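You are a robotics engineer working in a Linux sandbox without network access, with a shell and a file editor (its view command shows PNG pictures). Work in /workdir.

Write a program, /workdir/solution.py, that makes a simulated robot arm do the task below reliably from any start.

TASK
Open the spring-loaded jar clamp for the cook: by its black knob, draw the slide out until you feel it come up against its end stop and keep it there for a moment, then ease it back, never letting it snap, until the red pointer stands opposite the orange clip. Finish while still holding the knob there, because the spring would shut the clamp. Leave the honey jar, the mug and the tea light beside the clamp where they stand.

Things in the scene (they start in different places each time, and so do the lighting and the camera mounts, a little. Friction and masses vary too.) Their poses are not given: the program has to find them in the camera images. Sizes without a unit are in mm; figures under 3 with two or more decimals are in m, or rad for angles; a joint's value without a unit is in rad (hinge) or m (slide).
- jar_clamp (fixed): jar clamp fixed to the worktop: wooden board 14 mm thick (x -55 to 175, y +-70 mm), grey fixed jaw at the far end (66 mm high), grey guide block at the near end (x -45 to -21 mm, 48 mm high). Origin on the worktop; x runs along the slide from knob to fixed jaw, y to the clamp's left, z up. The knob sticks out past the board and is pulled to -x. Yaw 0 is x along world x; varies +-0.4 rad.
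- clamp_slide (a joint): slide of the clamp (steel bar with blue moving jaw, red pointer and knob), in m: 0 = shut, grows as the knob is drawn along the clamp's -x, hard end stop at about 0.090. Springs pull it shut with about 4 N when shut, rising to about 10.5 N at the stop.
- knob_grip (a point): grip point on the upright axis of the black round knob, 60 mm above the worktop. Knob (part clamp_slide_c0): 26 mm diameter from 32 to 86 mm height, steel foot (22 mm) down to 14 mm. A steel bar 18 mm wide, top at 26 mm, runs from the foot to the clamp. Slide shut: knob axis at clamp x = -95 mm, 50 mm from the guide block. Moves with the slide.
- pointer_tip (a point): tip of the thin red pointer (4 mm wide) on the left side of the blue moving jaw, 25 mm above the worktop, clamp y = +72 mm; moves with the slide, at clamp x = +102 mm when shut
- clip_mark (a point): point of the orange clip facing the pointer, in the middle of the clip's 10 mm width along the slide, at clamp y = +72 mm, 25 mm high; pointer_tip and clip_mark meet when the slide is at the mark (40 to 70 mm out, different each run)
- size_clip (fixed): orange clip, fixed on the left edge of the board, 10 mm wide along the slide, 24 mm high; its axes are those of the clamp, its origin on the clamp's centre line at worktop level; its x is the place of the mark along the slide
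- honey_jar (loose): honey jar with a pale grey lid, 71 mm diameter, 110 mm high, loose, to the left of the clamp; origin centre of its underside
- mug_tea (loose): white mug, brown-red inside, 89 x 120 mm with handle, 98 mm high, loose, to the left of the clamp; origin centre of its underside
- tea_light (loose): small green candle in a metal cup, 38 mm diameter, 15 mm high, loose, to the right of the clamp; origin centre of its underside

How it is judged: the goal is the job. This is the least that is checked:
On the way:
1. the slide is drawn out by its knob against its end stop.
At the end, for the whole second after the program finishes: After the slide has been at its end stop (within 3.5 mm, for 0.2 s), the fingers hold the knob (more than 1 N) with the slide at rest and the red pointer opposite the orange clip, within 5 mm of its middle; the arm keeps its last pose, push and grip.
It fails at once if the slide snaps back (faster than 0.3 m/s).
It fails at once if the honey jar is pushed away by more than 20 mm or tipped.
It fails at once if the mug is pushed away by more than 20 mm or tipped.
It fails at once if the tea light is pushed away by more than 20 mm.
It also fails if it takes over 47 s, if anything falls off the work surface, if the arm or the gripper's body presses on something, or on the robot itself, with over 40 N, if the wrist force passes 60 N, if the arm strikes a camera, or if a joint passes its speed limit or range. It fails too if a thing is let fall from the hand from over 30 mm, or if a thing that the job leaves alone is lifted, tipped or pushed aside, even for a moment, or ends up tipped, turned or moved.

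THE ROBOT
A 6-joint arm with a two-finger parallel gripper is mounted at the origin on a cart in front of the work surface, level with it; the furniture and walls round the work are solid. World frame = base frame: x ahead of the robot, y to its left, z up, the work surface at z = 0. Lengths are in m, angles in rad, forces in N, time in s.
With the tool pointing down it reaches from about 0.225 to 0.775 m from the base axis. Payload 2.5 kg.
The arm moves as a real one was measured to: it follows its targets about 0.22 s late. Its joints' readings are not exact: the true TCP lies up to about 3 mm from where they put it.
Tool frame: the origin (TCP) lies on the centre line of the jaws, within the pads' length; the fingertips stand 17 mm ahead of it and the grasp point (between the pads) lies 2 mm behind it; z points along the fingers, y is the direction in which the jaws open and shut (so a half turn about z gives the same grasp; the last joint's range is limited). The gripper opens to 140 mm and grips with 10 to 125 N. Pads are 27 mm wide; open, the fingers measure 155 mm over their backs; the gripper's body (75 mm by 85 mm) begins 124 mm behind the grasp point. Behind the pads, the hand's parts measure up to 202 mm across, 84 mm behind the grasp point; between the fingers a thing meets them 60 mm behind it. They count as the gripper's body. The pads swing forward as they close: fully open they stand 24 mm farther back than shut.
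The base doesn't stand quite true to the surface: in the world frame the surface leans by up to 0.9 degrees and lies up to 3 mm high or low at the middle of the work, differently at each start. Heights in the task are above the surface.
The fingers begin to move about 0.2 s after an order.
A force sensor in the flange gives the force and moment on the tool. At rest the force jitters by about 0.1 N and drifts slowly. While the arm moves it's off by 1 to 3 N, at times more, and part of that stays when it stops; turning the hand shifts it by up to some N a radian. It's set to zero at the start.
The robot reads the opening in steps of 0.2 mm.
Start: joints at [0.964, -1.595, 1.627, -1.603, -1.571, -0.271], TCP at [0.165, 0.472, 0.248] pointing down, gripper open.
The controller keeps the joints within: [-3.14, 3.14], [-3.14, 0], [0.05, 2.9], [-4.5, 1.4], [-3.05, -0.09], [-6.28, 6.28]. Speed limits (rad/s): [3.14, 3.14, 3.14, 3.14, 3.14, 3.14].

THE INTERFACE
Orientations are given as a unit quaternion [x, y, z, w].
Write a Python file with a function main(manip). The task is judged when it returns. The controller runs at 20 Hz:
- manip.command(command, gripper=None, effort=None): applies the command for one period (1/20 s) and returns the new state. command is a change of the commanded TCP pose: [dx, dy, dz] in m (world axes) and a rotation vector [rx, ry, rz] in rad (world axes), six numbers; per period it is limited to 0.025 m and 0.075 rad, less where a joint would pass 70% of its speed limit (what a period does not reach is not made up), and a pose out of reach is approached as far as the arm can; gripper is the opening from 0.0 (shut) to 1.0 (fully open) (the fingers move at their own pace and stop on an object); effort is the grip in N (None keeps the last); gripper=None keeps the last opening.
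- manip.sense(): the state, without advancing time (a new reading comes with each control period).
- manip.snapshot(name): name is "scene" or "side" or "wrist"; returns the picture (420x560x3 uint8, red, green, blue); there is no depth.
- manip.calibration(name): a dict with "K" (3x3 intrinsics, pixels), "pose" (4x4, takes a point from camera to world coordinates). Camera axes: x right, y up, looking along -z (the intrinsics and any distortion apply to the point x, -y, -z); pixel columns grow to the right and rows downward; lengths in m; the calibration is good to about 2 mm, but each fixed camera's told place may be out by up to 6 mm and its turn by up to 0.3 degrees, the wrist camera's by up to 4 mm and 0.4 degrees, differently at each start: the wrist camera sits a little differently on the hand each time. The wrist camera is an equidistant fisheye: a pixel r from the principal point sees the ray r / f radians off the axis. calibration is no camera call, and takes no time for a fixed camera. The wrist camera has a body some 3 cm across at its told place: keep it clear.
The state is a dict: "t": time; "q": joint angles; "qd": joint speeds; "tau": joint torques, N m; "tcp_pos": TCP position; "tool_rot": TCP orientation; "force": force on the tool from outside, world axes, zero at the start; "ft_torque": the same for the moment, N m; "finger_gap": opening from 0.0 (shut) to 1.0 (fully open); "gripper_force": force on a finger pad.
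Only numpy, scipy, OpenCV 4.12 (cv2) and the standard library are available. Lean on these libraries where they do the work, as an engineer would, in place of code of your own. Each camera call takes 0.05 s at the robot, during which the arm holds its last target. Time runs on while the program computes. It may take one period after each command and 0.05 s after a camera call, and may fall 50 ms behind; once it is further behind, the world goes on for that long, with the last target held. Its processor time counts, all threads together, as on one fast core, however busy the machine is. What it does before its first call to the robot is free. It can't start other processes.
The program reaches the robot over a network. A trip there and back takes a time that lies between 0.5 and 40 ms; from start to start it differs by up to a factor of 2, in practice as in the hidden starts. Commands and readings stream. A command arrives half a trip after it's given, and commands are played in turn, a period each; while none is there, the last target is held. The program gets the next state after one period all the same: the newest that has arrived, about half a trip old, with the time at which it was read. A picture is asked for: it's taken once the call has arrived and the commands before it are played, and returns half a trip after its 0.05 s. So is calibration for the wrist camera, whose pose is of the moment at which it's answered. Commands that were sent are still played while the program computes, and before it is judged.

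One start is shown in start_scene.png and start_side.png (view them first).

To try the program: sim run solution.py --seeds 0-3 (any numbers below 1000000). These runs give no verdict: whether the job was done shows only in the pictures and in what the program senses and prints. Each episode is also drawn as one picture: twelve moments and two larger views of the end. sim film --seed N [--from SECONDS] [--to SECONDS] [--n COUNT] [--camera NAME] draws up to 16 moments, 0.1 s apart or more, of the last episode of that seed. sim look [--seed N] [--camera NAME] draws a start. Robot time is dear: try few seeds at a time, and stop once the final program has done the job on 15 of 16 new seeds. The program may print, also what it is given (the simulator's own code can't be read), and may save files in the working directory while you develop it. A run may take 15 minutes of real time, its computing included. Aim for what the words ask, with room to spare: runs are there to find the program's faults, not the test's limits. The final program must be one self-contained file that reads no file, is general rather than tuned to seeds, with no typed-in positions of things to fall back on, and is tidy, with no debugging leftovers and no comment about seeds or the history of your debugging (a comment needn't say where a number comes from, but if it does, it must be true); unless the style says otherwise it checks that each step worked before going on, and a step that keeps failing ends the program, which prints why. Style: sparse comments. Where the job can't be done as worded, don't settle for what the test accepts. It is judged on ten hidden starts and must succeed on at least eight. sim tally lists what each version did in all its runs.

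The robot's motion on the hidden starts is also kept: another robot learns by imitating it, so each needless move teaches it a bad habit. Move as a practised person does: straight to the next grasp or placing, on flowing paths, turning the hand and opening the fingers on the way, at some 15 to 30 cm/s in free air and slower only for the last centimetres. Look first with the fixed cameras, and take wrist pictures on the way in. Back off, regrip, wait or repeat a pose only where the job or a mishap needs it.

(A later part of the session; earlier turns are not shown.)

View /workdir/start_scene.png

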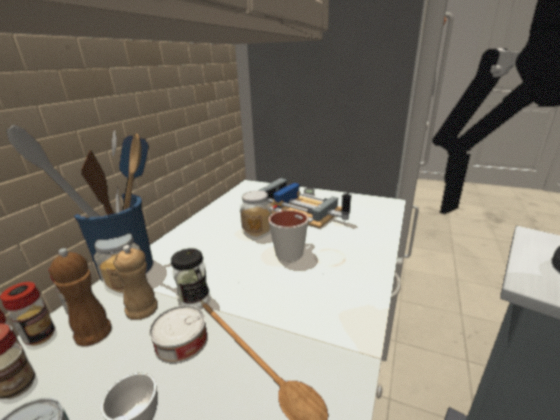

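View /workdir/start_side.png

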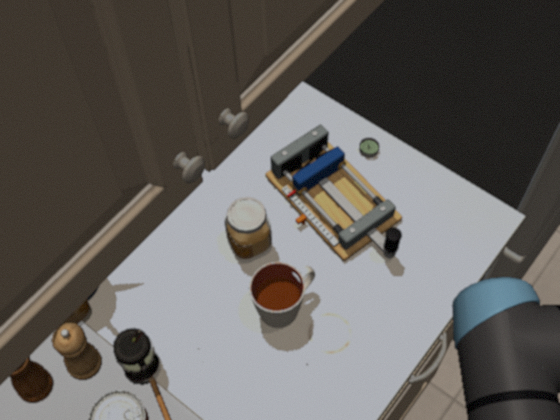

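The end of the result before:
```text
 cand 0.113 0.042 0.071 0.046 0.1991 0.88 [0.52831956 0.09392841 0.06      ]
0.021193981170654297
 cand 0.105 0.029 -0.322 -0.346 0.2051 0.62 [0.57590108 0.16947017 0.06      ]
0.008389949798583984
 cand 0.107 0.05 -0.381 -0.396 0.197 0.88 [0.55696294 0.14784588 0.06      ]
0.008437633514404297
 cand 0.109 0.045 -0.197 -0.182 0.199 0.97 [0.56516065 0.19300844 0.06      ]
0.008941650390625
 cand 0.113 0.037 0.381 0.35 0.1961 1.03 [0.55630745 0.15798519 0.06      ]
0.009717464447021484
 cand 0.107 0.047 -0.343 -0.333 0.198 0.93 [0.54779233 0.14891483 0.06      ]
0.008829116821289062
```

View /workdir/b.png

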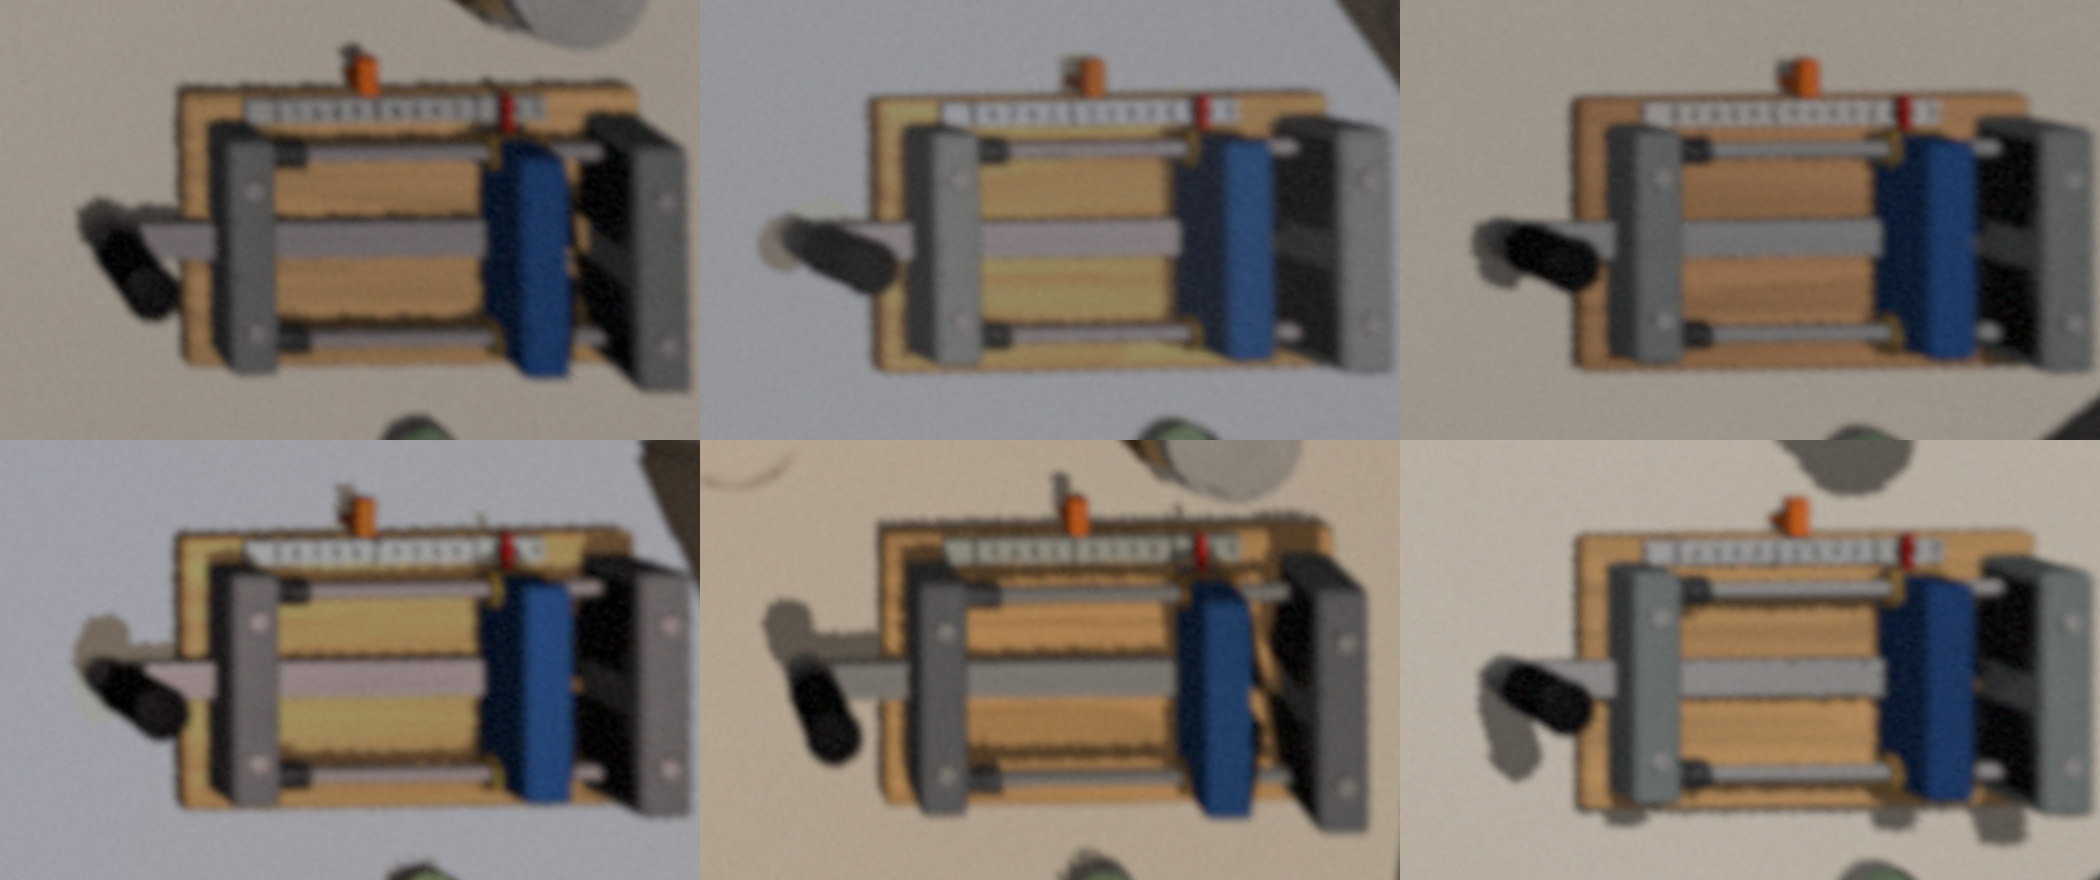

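```bash
cd /workdir; cat > mot.py <<'E'


def true_yaw(view, frame):
    """The yaw at which the bar, the rods and the scale run straight along the frame."""
    xs, ys = np.arange(-0.005, 0.075, 0.001), np.arange(-0.075, 0.075, 0.0005)
    edges = cv2.Sobel(view.plan(frame, xs, ys, MARK_Z).astype("f4"), -1, 0, 1)
    slopes = np.arange(-0.1, 0.1, 0.003)
    sharpness = []
    for s in slopes:
        shear = np.array([[1, 0, 0], [-2 * s, 1, s * len(xs)]])
        sheared = cv2.warpAffine(edges, shear, edges.shape[1::-1], flags=cv2.INTER_CUBIC)
        sharpness.append(np.square(cv2.reduce(sheared, 1, cv2.REDUCE_AVG)).sum())
    return frame.yaw + np.arctan(slopes[np.argmax(sharpness)])


DT = 0.05
TILT = np.radians(25)


class Arm:
    def __init__(self, manip):
        self.manip = manip
        self.state = manip.sense()
        self.pos = np.array(self.state["tcp_pos"])
        self.rot = Rotation.from_quat(self.state["tool_rot"])
        self.mount = np.linalg.inv(self.hand_pose()) @ manip.calibration("wrist")["pose"]
        self.K = manip.calibration("wrist")["K"]

    def hand_pose(self):
        pose = np.eye(4)
        pose[:3, :3] = Rotation.from_quat(self.state["tool_rot"]).as_matrix()
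        pose[:3, 3] = self.state["tcp_pos"]
        return pose

    def step(self, pos=None, rot=None, **grip):
        pos = self.pos if pos is None else pos
        rot = self.rot if rot is None else rot
        self.state = self.manip.command(np.r_[pos - self.pos, (rot * self.rot.inv()).as_rotvec()], **grip)
        self.pos, self.rot = pos, rot

    def look(self):
        image = self.manip.snapshot("wrist")
        self.state = self.manip.sense()
        return View(image, self.K, self.hand_pose() @ self.mount, True)


def smooth(x):
    x = np.clip(x, 0, 1)
    return x * x * (3 - 2 * x)


def grasp_pose(frame):
    rot = Rotation.from_euler("ZYX", [frame.yaw, -TILT, np.pi])
    return frame.to_world([KNOB_X, 0, GRIP_Z]) + rot.apply([0, 0, 0.002]), rot


def main(manip):
    from scipy.interpolate import BPoly
    arm = Arm(manip)
    cal = manip.calibration("side")
    view = View(manip.snapshot("side"), cal["K"], cal["pose"], False)
    frame = find_clamp(view)
    frame = frame_from_knob(frame.to_world([KNOB_X, 0, 0]), true_yaw(view, frame))
    print('side', frame.to_world([KNOB_X, 0, 0]), frame.yaw)
    goal, rot = grasp_pose(frame)
    back = -rot.apply([0, 0, 1])
    pts = np.array([arm.pos, (arm.pos + goal + 0.2 * back) / 2, goal + 0.2 * back, goal + 0.1 * back, goal])
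    curve = BPoly(pts[:, None, :], [0, 1])(np.linspace(0, 1, 200))
    arc = np.r_[0, np.cumsum(np.linalg.norm(np.diff(curve, axis=0), axis=1))]
    r0 = arm.rot; turn = (rot * r0.inv()).as_rotvec()
    s = v = 0; shift = np.zeros(3); dyaw = 0; looks = [0.2, 0.09]; s0 = 0
    while s < arc[-1]:
        left = arc[-1] - s
        if looks and left < looks[0]:
            looks.pop(0)
            w = arm.look()
            knob, m = find_knob(w, frame, np.array([KNOB_X, 0]), 0.025, 0.0005)
            yaw = true_yaw(w, frame)
            print('wrist', arm.state['t'], knob, m, yaw)
            if not looks:
                frame = frame_from_knob(knob, yaw); g2, rot2 = grasp_pose(frame); shift = g2 - goal; s0 = s
        v = min(v + 0.7 * DT, 0.28, 0.025 + 1.8 * left)
        s = min(s + v * DT, arc[-1])
        p = np.array([np.interp(s, arc, c) for c in curve.T]) + shift * smooth((s - s0) / 0.05)
        arm.step(p, Rotation.from_rotvec(turn * smooth(s / (arc[-1] - 0.1))) * r0, gripper=0.45)
    for i in range(8): arm.step()
    w = arm.look()
    print('wrist', arm.state['t'], find_knob(w, frame, np.array([KNOB_X, 0]), 0.025, 0.0005), true_yaw(w, frame))
    f0 = arm.state['force']
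    def comply(dx):
        f = (arm.state['force'] - f0) @ frame.axes
        side = np.sign(f) * np.maximum(np.abs(f) - 2.0, 0)
        d = np.clip(side * 0.0004 * DT, -0.0005, 0.0005); d[0] = dx
        return arm.pos + frame.axes @ d, f
    for i in range(24): arm.step(comply(0)[0], gripper=0.0, effort=50)
    arm.look()
    x0 = arm.pos.copy(); out = 0; v = 0
    while out < 0.1:
        v = min(v + 0.01, 0.06, max(0.008, (0.084 - out) * 2.5))
        p, f = comply(-v * DT)
        if f[0] > 17: break
        arm.step(p); out += v * DT
    for i in range(15): arm.step(comply(0)[0])
    arm.look()
    for i in range(24): arm.step(comply(0.035 * (smooth((i + 1) / 24) - smooth(i / 24)))[0])
    for i in range(10): arm.step(comply(0)[0])
    arm.look()
    manip.snapshot('side')
E
cat > wrap.py <<'E'


_main = main
def main(manip):
    import pickle
    log = {'st': [], 'im': []}
    class M:
        def command(s, c, **k):
            st = manip.command(c, **k); log['st'].append((np.array(c), k, st)); return st
        def sense(s): return manip.sense()
        def calibration(s, n):
            c = manip.calibration(n); log[n] = c; return c
        def snapshot(s, n):
            a = manip.sense(); im = manip.snapshot(n); log['im'].append((n, im, a, manip.sense())); return im
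    log['s0'] = manip.sense()
    try:
        _main(M())
    finally:
        name = '/workdir/data/r_%d.pkl' % int(log['side']['pose'][0, 3] * 1e6)
        print(name)
        pickle.dump(log, open(name, 'wb'))
E
cat vis.py mot.py wrap.py > dev.py; sim run dev.py --seeds 0
```

```text
seed 0: ran (12.52 s, 0.18 s of it while the program computed)
  peaks (forces smoothed over 0.04 s; joint_speed as a share of its limit): {'wrist_N': 48.12, 'joint_speed': 0.29}
  printed:
     cand 0.107 0.05 -0.391 -0.396 0.196 0.88 [0.55734208 0.14767588 0.06      ]
    side [0.55734208 0.14767588 0.        ] -0.3847094756857865
    wrist 1.85 [0.57007456 0.12849557 0.06      ] 0.956459105014801 -0.42768300271536625
    wrist 2.35 [0.56862998 0.13825073 0.06      ] 1.1238532066345215 -0.3887094543526579
    wrist 3.8583 (array([0.56372979, 0.1407979 , 0.06      ]), 1.0346221923828125) -0.3747103689117747
    /workdir/data/r_120509.pkl
seed 0 drawn, picture: /workdir/pics/film_7_0.png
1 run
```

```bash
cd /workdir; cat > show.py <<'E'
import pickle,sys,cv2,numpy as np
np.set_printoptions(precision=1,suppress=True,linewidth=200)
from scipy.spatial.transform import Rotation as R
L=pickle.load(open(sys.argv[1],'rb'))
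ims=[i[1][...,::-1] for i in L['im']]
for i in L['im']: print(i[0],i[2]['t'],i[3]['t'])
while len(ims)%3: ims.append(ims[0]*0)
cv2.imwrite('a.png',np.vstack([np.hstack(ims[i:i+3]) for i in range(0,len(ims),3)]))
y=R.from_quat(L['st'][-1][2]['tool_rot']).apply([0,1,0]);A=R.from_euler('z',np.arctan2(y[0],-y[1])).as_matrix()
p=L['s0']['tcp_pos'].copy();P=[]
for c,k,s in L['st']: p=p+c[:3];P.append(p)
o=next(P[i] for i,(c,k,s) in enumerate(L['st']) if k.get('gripper')==0)
t0=float(sys.argv[2]);n=int(sys.argv[3])
for (c,k,s),p in list(zip(L['st'],P))[::n]:
    if s['t']>t0: print('%.2f'%s['t'],(p-o)@A*1e3,(s['tcp_pos']-o)@A*1e3,s['force']@A,'%.1f %.1f'%(s['finger_gap']*140,s['gripper_force']))
E
python3 show.py data/r_120509.pkl 1.5 1
```

View /workdir/a.png

View /workdir/pics/film_7_0.png

```text
side 0.0833 0.1333
wrist 1.7917 1.85
wrist 2.3 2.35
wrist 3.8 3.8583
wrist 5.0583 5.1083
wrist 9.3583 9.4167
wrist 11.1167 11.1667
side 11.1667 11.225
1.54 [-193.7   44.7  160.7] [-249.1   65.7  172.1] [ 7.  -1.7  2.1] 62.9 0.0
1.59 [-180.9   40.5  156.9] [-236.1   61.1  169.7] [ 7.2 -1.9  3. ] 62.9 0.0
1.64 [-168.3   36.4  152.7] [-223.1   56.6  166.9] [ 9.1 -2.7  4.2] 62.9 0.0
1.69 [-155.7   32.4  148. ] [-210.2   52.2  163.9] [ 8.6 -4.1  2.2] 62.9 0.0
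1.74 [-143.3   28.6  142.7] [-197.4   47.9  160.5] [ 9.4 -3.4  3.2] 62.9 0.0
1.79 [-131.1   24.9  136.9] [-184.6   43.7  156.8] [ 8.3 -4.4  2.6] 62.9 0.0
1.95 [-119.2   21.5  130.4] [-149.9   32.   144. ] [11.7 -5.2  2.3] 62.9 0.0
2.00 [-107.6   18.4  123.2] [-142.8   29.6  141.3] [ 9.4 -6.1  3.7] 62.9 0.0
2.05 [-96.4  15.5 115.3] [-135.4   27.3  138.1] [10.4 -5.9  4.2] 62.9 0.0
2.10 [-85.7  12.9 106.6] [-127.    25.   133.9] [ 9.2 -6.6  4.7] 62.9 0.0
2.15 [-76.3  10.8  98. ] [-117.9   22.5  128.6] [ 8.9 -6.2  3.9] 62.9 0.0
2.20 [-68.2   9.2  89.6] [-108.2   20.1  122.3] [ 8.8 -7.3  4.3] 62.9 0.0
2.25 [-61.2   8.   81.5] [-98.6  17.7 115.2] [10.4 -7.2  4.9] 62.9 0.0
2.30 [-55.2   7.1  73.9] [-89.3  15.5 107.7] [ 9.8 -6.5  4.5] 62.9 0.0
2.40 [-48.9   6.   66.7] [-73.2  11.7  92.5] [11.1 -7.5  2.5] 62.9 0.0
2.45 [-41.8   4.6  60. ] [-67.   10.2  86.1] [10.  -7.1  3.7] 62.9 0.0
2.50 [-34.9   3.3  53.8] [-61.2   9.   80.2] [10.  -7.8  3.7] 62.9 0.0
2.55 [-28.7   2.1  48. ] [-55.2   7.9  74.2] [10.3 -7.6  4. ] 62.9 0.0
2.60 [-23.5   1.2  42.7] [-49.1   6.7  68.2] [10.1 -8.2  3.7] 62.9 0.0
2.65 [-19.4   0.6  37.9] [-43.    5.4  62.1] [10.7 -7.6  3.8] 62.9 0.0
2.70 [-16.3   0.2  33.4] [-37.1   4.3  56.3] [10.2 -7.4  3.1] 62.9 0.0
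2.75 [-14.1   0.1  29.3] [-31.7   3.3  50.7] [10.5 -7.4  3.5] 62.9 0.0
2.80 [-12.2   0.1  25.6] [-26.9   2.4  45.5] [11.3 -7.8  3.2] 62.9 0.0
2.85 [-10.5   0.1  22.2] [-22.9   1.7  40.5] [10.9 -8.5  4.1] 62.9 0.0
2.90 [-9.   0.  19.1] [-19.5   1.2  36. ] [11.2 -7.9  4.1] 62.9 0.0
2.95 [-7.6  0.  16.2] [-16.7   0.8  31.7] [10.8 -7.5  4.5] 62.9 0.0
3.00 [-6.4  0.  13.6] [-14.2   0.6  27.8] [10.6 -8.6  3.9] 62.9 0.0
3.05 [-5.3  0.  11.3] [-12.1   0.4  24.3] [11.2 -7.8  4. ] 62.9 0.0
3.10 [-4.3  0.   9.1] [-10.3   0.3  21. ] [10.7 -7.1  4.1] 62.9 0.0
3.15 [-3.4 -0.   7.2] [-8.8  0.2 18. ] [10.7 -8.   3.4] 62.9 0.0
3.20 [-2.5 -0.   5.4] [-7.4  0.1 15.3] [10.2 -8.2  4. ] 62.9 0.0
3.25 [-1.8 -0.   3.8] [-6.1  0.1 12.8] [10.7 -7.9  4.5] 62.9 0.0
3.30 [-1.1 -0.   2.3] [-5.   0.1 10.5] [10.3 -7.8  3.7] 62.9 0.0
3.35 [-0.5 -0.   1. ] [-4.   0.   8.4] [10.3 -8.3  4.4] 62.9 0.0
3.40 [0. 0. 0.] [-3.1  0.   6.6] [10.  -8.   4.3] 62.9 0.0
3.45 [0. 0. 0.] [-2.3  0.   4.9] [ 9.9 -7.9  4.4] 62.9 0.0
3.50 [0. 0. 0.] [-1.6  0.   3.5] [10.  -7.2  4. ] 62.9 0.0
3.55 [0. 0. 0.] [-1.1 -0.   2.3] [10.2 -7.7  3.7] 62.9 0.0
3.60 [0. 0. 0.] [-0.8 -0.   1.5] [ 9.9 -7.7  3.5] 62.9 0.0
3.65 [0. 0. 0.] [-0.5 -0.   1. ] [10.1 -7.8  3.6] 62.9 0.0
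3.70 [0. 0. 0.] [-0.3 -0.   0.6] [10.2 -7.8  3.7] 62.9 0.0
3.75 [0. 0. 0.] [-0.2 -0.   0.4] [10.3 -7.6  3.4] 62.9 0.0
3.80 [0. 0. 0.] [-0.1 -0.   0.3] [10.3 -7.8  3.7] 62.9 0.0
3.91 [0. 0. 0.] [-0.1 -0.   0.1] [10.3 -7.7  3.7] 62.9 0.0
3.96 [0. 0. 0.] [-0.  -0.   0.1] [10.4 -7.9  4. ] 62.9 0.0
4.01 [0. 0. 0.] [-0. -0.  0.] [10.2 -7.6  3.9] 62.9 0.0
4.06 [0. 0. 0.] [-0. -0.  0.] [10.1 -7.7  4. ] 62.9 0.0
4.11 [0. 0. 0.] [-0. -0.  0.] [10.1 -7.7  3.9] 53.0 0.0
4.16 [0. 0. 0.] [-0. -0.  0.] [10.3 -8.1  3.9] 40.6 0.0
4.21 [0. 0. 0.] [-0.   0.1  0. ] [ 8.3 13.1  8.5] 28.4 9.7
4.26 [0.  0.4 0.1] [-0.2  1.7  0.4] [13.2  7.3  1.8] 24.3 52.4
4.31 [0.  0.6 0. ] [-0.2  1.8  0.4] [12.9  7.   1.9] 24.3 52.3
4.36 [0.  0.9 0. ] [-0.2  1.8  0.4] [11.9  6.1  2.9] 24.3 52.4
4.41 [0.  1.2 0. ] [-0.2  1.9  0.4] [11.   4.7  3.8] 24.3 52.5
4.46 [0.  1.4 0. ] [-0.2  1.9  0.4] [9.9 2.8 4.8] 24.3 52.6
4.51 [0.  1.5 0. ] [-0.2  2.   0.4] [8.8 0.8 5.8] 24.3 52.8
4.56 [0.  1.7 0. ] [-0.2  2.   0.4] [ 7.7 -0.6  7. ] 24.3 52.9
4.61 [0.  1.8 0.1] [-0.2  2.1  0.4] [ 6.2 -2.6  8.1] 24.3 53.1
4.66 [0.  1.9 0.1] [-0.2  2.1  0.4] [ 5.4 -4.3  9. ] 24.3 53.2
4.71 [0.  1.9 0.2] [-0.2  2.1  0.4] [ 4.7 -5.5  9.6] 24.3 53.3
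4.76 [0.  1.9 0.2] [-0.2  2.2  0.4] [ 4.3 -6.4  9.5] 24.3 53.3
4.81 [0.  1.9 0.3] [-0.2  2.2  0.4] [ 4.2 -7.3  9.5] 24.3 53.3
4.86 [0.  1.9 0.4] [-0.2  2.2  0.4] [ 4.5 -7.4  8.9] 24.3 53.3
4.91 [0.  1.9 0.4] [-0.2  2.2  0.4] [ 5.4 -7.4  8.1] 24.3 53.2
4.96 [0.  1.9 0.5] [-0.2  2.2  0.4] [ 5.7 -7.3  7.5] 24.3 53.1
5.01 [0.  1.9 0.5] [-0.2  2.2  0.4] [ 6.4 -7.3  6.6] 24.3 53.0
5.06 [0.  1.9 0.5] [-0.2  2.2  0.4] [ 6.9 -7.1  5.8] 24.3 52.9
5.16 [-0.5  1.9  0.5] [-0.2  2.2  0.4] [ 7.5 -7.   4.9] 24.3 52.8
5.21 [-1.5  1.9  0.5] [-0.2  2.2  0.5] [ 9.2 -6.4  3.6] 24.3 52.7
5.26 [-3.   1.9  0.5] [-0.3  2.2  0.5] [14.4 -5.1 -0. ] 24.3 52.2
5.31 [-5.   1.9  0.5] [-0.6  2.2  0.5] [15.8 -4.4 -1.2] 24.3 52.0
5.36 [-7.5  2.   0.4] [-1.2  2.2  0.5] [15.5 -4.1 -0.3] 24.3 52.0
5.41 [-10.5   2.    0.4] [-2.3  2.2  0.5] [15.5 -4.  -0.6] 24.3 51.9
5.46 [-13.5   2.1   0.3] [-3.8  2.2  0.4] [15.8 -5.  -0.3] 24.3 52.0
5.51 [-16.5   2.1   0.3] [-5.7  2.2  0.4] [16.2 -5.2 -0.6] 24.3 51.9
5.56 [-19.5   2.1   0.2] [-7.9  2.2  0.4] [16.2 -5.   0.1] 24.3 52.0
5.61 [-22.5   2.2   0.2] [-10.3   2.2   0.4] [16.1 -5.1  0.3] 24.3 52.0
5.66 [-25.5   2.2   0.2] [-12.9   2.2   0.4] [16.8 -5.6  0.3] 24.3 52.0
5.71 [-28.5   2.2   0.1] [-15.7   2.2   0.4] [17.5 -6.5  0.7] 24.3 52.0
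5.76 [-31.5   2.2   0.1] [-18.5   2.2   0.4] [16.9 -6.2  0.7] 24.3 52.0
5.81 [-34.5   2.2   0.1] [-21.4   2.2   0.4] [16.9 -5.9  0.7] 24.3 52.0
5.86 [-37.5   2.2   0. ] [-24.3   2.2   0.4] [17.6 -6.4  1.1] 24.3 52.1
5.91 [-40.5   2.2   0. ] [-27.2   2.2   0.4] [17.7 -7.1  1.4] 24.3 52.1
5.96 [-43.5   2.3   0. ] [-30.1   2.2   0.4] [17.9 -6.9  1.4] 24.3 52.1
6.01 [-46.5   2.3   0. ] [-33.1   2.3   0.4] [17.7 -6.3  1.4] 24.3 52.1
6.06 [-49.5   2.3  -0. ] [-36.    2.3   0.4] [18.2 -6.7  1.4] 24.3 52.1
6.11 [-52.5   2.3  -0. ] [-39.    2.3   0.4] [18.1 -6.9  1.6] 24.3 52.1
6.16 [-55.5   2.3  -0. ] [-42.    2.3   0.4] [18.2 -7.   1.7] 24.3 52.1
6.21 [-58.5   2.3  -0. ] [-45.    2.3   0.4] [18.9 -7.8  1.6] 24.3 52.1
6.26 [-61.5   2.3  -0. ] [-47.9   2.3   0.4] [18.6 -7.7  1.5] 24.3 52.0
6.31 [-64.3   2.3  -0.1] [-50.9   2.3   0.4] [18.6 -7.5  1.6] 24.3 52.0
6.36 [-66.8   2.3  -0.1] [-53.9   2.3   0.5] [19.5 -7.5  1.8] 24.3 52.0
6.41 [-68.9   2.3  -0.1] [-56.8   2.3   0.5] [19.5 -7.6  1.7] 24.3 52.0
6.46 [-70.8   2.3  -0.1] [-59.6   2.3   0.5] [19.4 -7.6  1.6] 24.3 52.0
6.51 [-72.5   2.3  -0.1] [-62.2   2.3   0.5] [19.  -8.1  1.7] 24.3 52.0
6.56 [-73.9   2.4  -0.1] [-64.6   2.3   0.5] [19.4 -8.3  1.4] 24.3 52.0
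6.61 [-75.2   2.4  -0.1] [-66.7   2.3   0.5] [19.9 -7.4  1.5] 24.3 52.0
6.66 [-76.3   2.4  -0.1] [-68.7   2.3   0.5] [20.4 -6.8  1.9] 24.3 52.0
6.71 [-77.2   2.4  -0.1] [-70.4   2.3   0.5] [20.4 -6.9  1.8] 24.3 52.0
6.76 [-78.1   2.4  -0.1] [-71.9   2.3   0.6] [19.9 -7.2  2.4] 24.3 52.0
6.81 [-78.8   2.4  -0.1] [-73.3   2.3   0.6] [20.3 -7.4  2.1] 24.3 52.0
6.86 [-79.5   2.4  -0.1] [-74.5   2.4   0.6] [20.2 -7.   2.3] 24.3 52.0
6.91 [-80.    2.4  -0.1] [-75.6   2.4   0.6] [20.  -6.8  2.7] 24.3 52.0
6.96 [-80.5   2.4  -0.1] [-76.5   2.3   0.6] [20.3 -7.2  2.5] 24.3 52.0
7.01 [-81.    2.4  -0.1] [-77.3   2.3   0.6] [20.6 -7.3  2.4] 24.3 52.0
7.06 [-81.4   2.4  -0.1] [-78.    2.4   0.6] [20.5 -7.2  2.3] 24.3 52.0
7.11 [-81.8   2.4  -0.1] [-78.7   2.4   0.6] [20.2 -6.8  2.4] 24.3 52.0
7.16 [-82.2   2.4  -0.1] [-79.2   2.4   0.6] [20.7 -6.7  2.9] 24.3 52.0
7.21 [-82.6   2.4  -0.1] [-79.7   2.4   0.6] [20.6 -6.8  2.4] 24.3 52.0
7.26 [-83.    2.4  -0.1] [-80.2   2.4   0.6] [20.9 -6.8  2.1] 24.3 52.0
7.31 [-83.4   2.4  -0.1] [-80.6   2.4   0.6] [21.4 -6.9  2.1] 24.3 52.0
7.36 [-83.8   2.4  -0.1] [-81.1   2.4   0.6] [21.3 -7.1  2.2] 24.3 52.0
7.41 [-84.2   2.4  -0.1] [-81.5   2.4   0.6] [21.1 -7.2  2.3] 24.3 52.0
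7.46 [-84.6   2.4  -0.1] [-81.9   2.4   0.6] [21.2 -7.1  2.2] 24.3 52.0
7.51 [-85.    2.4  -0.1] [-82.3   2.4   0.6] [21.3 -6.7  2.1] 24.3 52.0
7.56 [-85.4   2.4  -0.1] [-82.7   2.4   0.6] [21.7 -6.7  2.3] 24.3 52.0
7.61 [-85.8   2.4  -0.1] [-83.1   2.4   0.6] [21.6 -6.7  2.1] 24.3 52.0
7.66 [-86.2   2.4  -0.1] [-83.5   2.4   0.6] [21.6 -6.5  2.1] 24.3 52.0
7.71 [-86.6   2.4  -0.1] [-83.9   2.4   0.6] [21.4 -6.6  2.1] 24.3 52.0
7.76 [-87.    2.4  -0.1] [-84.3   2.4   0.6] [21.6 -6.4  2.1] 24.3 52.0
7.81 [-87.4   2.4  -0.1] [-84.7   2.4   0.6] [21.8 -6.6  1.9] 24.3 52.0
7.86 [-87.8   2.4  -0.1] [-85.1   2.4   0.6] [21.8 -6.8  2.4] 24.3 52.0
7.91 [-88.2   2.4  -0.1] [-85.5   2.4   0.6] [21.7 -6.6  2.3] 24.3 52.0
7.96 [-88.6   2.4  -0.1] [-85.9   2.4   0.6] [21.5 -7.   2.2] 24.3 52.0
8.01 [-89.    2.4  -0.1] [-86.3   2.4   0.6] [21.5 -7.1  2.4] 24.3 52.0
8.06 [-89.4   2.4  -0.1] [-86.7   2.4   0.6] [21.9 -6.7  2.1] 24.3 52.0
8.11 [-89.8   2.4  -0.1] [-87.1   2.4   0.6] [21.9 -6.7  2.3] 24.3 52.0
8.16 [-90.2   2.4  -0.1] [-87.5   2.4   0.6] [21.7 -6.9  2.3] 24.3 52.0
8.21 [-90.6   2.4  -0.1] [-87.9   2.4   0.6] [21.4 -7.   2.7] 24.3 52.0
8.26 [-91.    2.4  -0.1] [-88.3   2.4   0.6] [22.  -7.1  2.5] 24.3 52.0
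8.31 [-91.4   2.4  -0.1] [-88.7   2.4   0.6] [21.4 -7.3  2.8] 24.3 52.0
8.36 [-91.8   2.4  -0.1] [-89.1   2.4   0.6] [21.7 -7.7  2.6] 24.3 52.0
8.41 [-92.2   2.4  -0.1] [-89.5   2.4   0.6] [21.4 -7.5  2.6] 24.3 52.0
8.46 [-92.6   2.4  -0.1] [-89.9   2.4   0.6] [21.6 -7.2  2.6] 24.3 52.0
8.51 [-93.    2.4  -0.1] [-90.3   2.4   0.6] [21.6 -6.8  2.3] 24.3 52.0
8.56 [-93.4   2.4  -0.1] [-90.7   2.4   0.6] [25.1 -6.3  0. ] 24.3 51.7
8.61 [-93.8   2.4  -0.1] [-90.8   2.3   0.7] [36.1 -3.2 -9.2] 24.3 50.6
8.66 [-93.8   2.5  -0.4] [-90.9   2.3   0.7] [ 43.8  -0.7 -15.2] 24.3 49.9
8.71 [-93.8   2.6  -0.7] [-91.    2.3   0.7] [ 50.1   1.1 -19. ] 24.3 49.7
8.76 [-93.8   2.7  -1.1] [-91.1   2.3   0.7] [ 52.8   2.  -20. ] 24.3 49.8
8.81 [-93.8   2.9  -1.6] [-91.1   2.3   0.6] [ 52.5   0.8 -17.8] 24.3 49.9
8.86 [-93.8   3.   -2. ] [-91.1   2.4   0.6] [ 49.8  -1.1 -13.5] 24.3 50.4
8.91 [-93.8   3.1  -2.3] [-91.1   2.4   0.5] [45.6 -4.  -7.1] 24.3 51.2
8.96 [-93.8   3.2  -2.5] [-91.    2.4   0.4] [40.8 -7.1 -0.3] 24.3 52.1
9.01 [-93.8   3.2  -2.5] [-91.    2.5   0.3] [ 35.7 -10.2   6.1] 24.3 52.9
9.06 [-93.8   3.2  -2.5] [-91.    2.5   0.3] [ 31.6 -12.8  11. ] 24.3 53.5
9.11 [-93.8   3.1  -2.4] [-91.    2.6   0.3] [ 28.9 -14.8  14.7] 24.3 54.0
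9.16 [-93.8   3.   -2.2] [-90.9   2.6   0.2] [ 27.5 -15.6  16.7] 24.3 54.3
9.21 [-93.8   2.9  -2. ] [-90.9   2.6   0.2] [ 27.2 -16.1  17. ] 24.3 54.3
9.26 [-93.8   2.8  -1.8] [-90.9   2.6   0.3] [ 28.3 -15.3  15.7] 24.3 54.2
9.31 [-93.8   2.7  -1.6] [-90.9   2.5   0.3] [ 30.8 -14.2  13. ] 24.3 53.7
9.36 [-93.8   2.6  -1.5] [-90.9   2.5   0.3] [ 33.7 -12.1   9.3] 24.3 53.3
9.47 [-93.6   2.6  -1.5] [-91.    2.4   0.4] [39.6 -8.7  2.2] 24.3 52.3
9.52 [-93.1   2.6  -1.5] [-91.    2.4   0.4] [40.6 -7.8  0.5] 24.3 52.2
9.57 [-92.3   2.6  -1.5] [-91.    2.4   0.4] [39.3 -7.5  1.4] 24.3 52.3
9.62 [-91.2   2.6  -1.5] [-90.9   2.4   0.4] [34.4 -8.7  4.9] 24.3 52.6
9.67 [-89.8   2.6  -1.5] [-90.8   2.4   0.4] [ 24.6 -11.5  12.1] 24.3 53.7
9.72 [-88.3   2.6  -1.4] [-90.5   2.4   0.3] [ 20.3 -12.8  14.8] 24.3 54.4
9.77 [-86.6   2.5  -1.2] [-89.8   2.5   0.4] [ 20.  -12.6  14.6] 24.3 54.3
9.82 [-84.7   2.4  -1. ] [-88.9   2.4   0.4] [ 20.5 -11.9  13.8] 24.3 54.3
9.87 [-82.7   2.4  -0.9] [-87.7   2.4   0.4] [ 20.  -11.6  12.8] 24.3 54.2
9.92 [-80.6   2.4  -0.7] [-86.4   2.4   0.4] [ 19.9 -11.   12.4] 24.3 54.1
9.97 [-78.4   2.3  -0.6] [-84.9   2.4   0.4] [ 19.2 -11.1  10.6] 24.3 54.0
10.02 [-76.3   2.3  -0.5] [-83.2   2.4   0.4] [ 18.9 -10.1   9.3] 24.3 53.9
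10.07 [-74.1   2.3  -0.5] [-81.5   2.4   0.5] [19.4 -9.   8.5] 24.3 53.8
10.12 [-71.9   2.3  -0.4] [-79.6   2.4   0.5] [19.9 -8.3  7.6] 24.3 53.7
10.17 [-69.8   2.3  -0.4] [-77.6   2.3   0.5] [19.  -8.   6.8] 24.3 53.7
10.22 [-67.8   2.3  -0.4] [-75.6   2.4   0.5] [18.8 -8.5  6. ] 24.3 53.6
10.27 [-66.    2.3  -0.4] [-73.6   2.3   0.5] [18.9 -8.3  5.5] 24.3 53.6
10.32 [-64.2   2.3  -0.4] [-71.6   2.3   0.5] [19.  -8.3  5.7] 24.3 53.6
10.37 [-62.7   2.3  -0.4] [-69.6   2.3   0.5] [18.5 -8.1  5.5] 24.3 53.5
10.42 [-61.3   2.3  -0.4] [-67.7   2.3   0.5] [18.4 -7.4  5.6] 24.3 53.5
10.47 [-60.3   2.3  -0.4] [-65.9   2.3   0.5] [18.8 -6.6  5.1] 24.3 53.5
10.52 [-59.4   2.2  -0.4] [-64.2   2.3   0.5] [18.2 -7.2  5. ] 24.3 53.5
10.57 [-58.9   2.2  -0.4] [-62.8   2.3   0.5] [18.4 -7.7  5.2] 24.3 53.5
10.62 [-58.8   2.2  -0.4] [-61.5   2.3   0.5] [18.4 -7.3  5.4] 24.3 53.5
10.67 [-58.8   2.2  -0.4] [-60.4   2.3   0.5] [18.9 -7.2  5.6] 24.3 53.5
10.72 [-58.8   2.2  -0.4] [-59.6   2.3   0.5] [18.3 -7.3  5.9] 24.3 53.5
10.77 [-58.8   2.2  -0.4] [-59.    2.3   0.5] [17.8 -7.2  5.6] 24.3 53.5
10.82 [-58.8   2.2  -0.4] [-58.6   2.3   0.5] [17.9 -7.3  5.4] 24.3 53.5
10.87 [-58.8   2.2  -0.4] [-58.3   2.3   0.5] [17.8 -7.2  5.6] 24.3 53.5
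10.92 [-58.8   2.2  -0.4] [-58.2   2.3   0.5] [18.  -7.   5.4] 24.3 53.5
10.97 [-58.8   2.2  -0.4] [-58.1   2.3   0.5] [17.8 -7.   5.4] 24.3 53.5
11.02 [-58.8   2.2  -0.4] [-58.    2.3   0.5] [17.9 -7.2  5.2] 24.3 53.5
11.07 [-58.8   2.2  -0.4] [-57.9   2.3   0.5] [17.8 -7.1  5.2] 24.3 53.5
11.12 [-58.8   2.2  -0.4] [-57.9   2.3   0.5] [17.7 -7.5  5.2] 24.3 53.5
```

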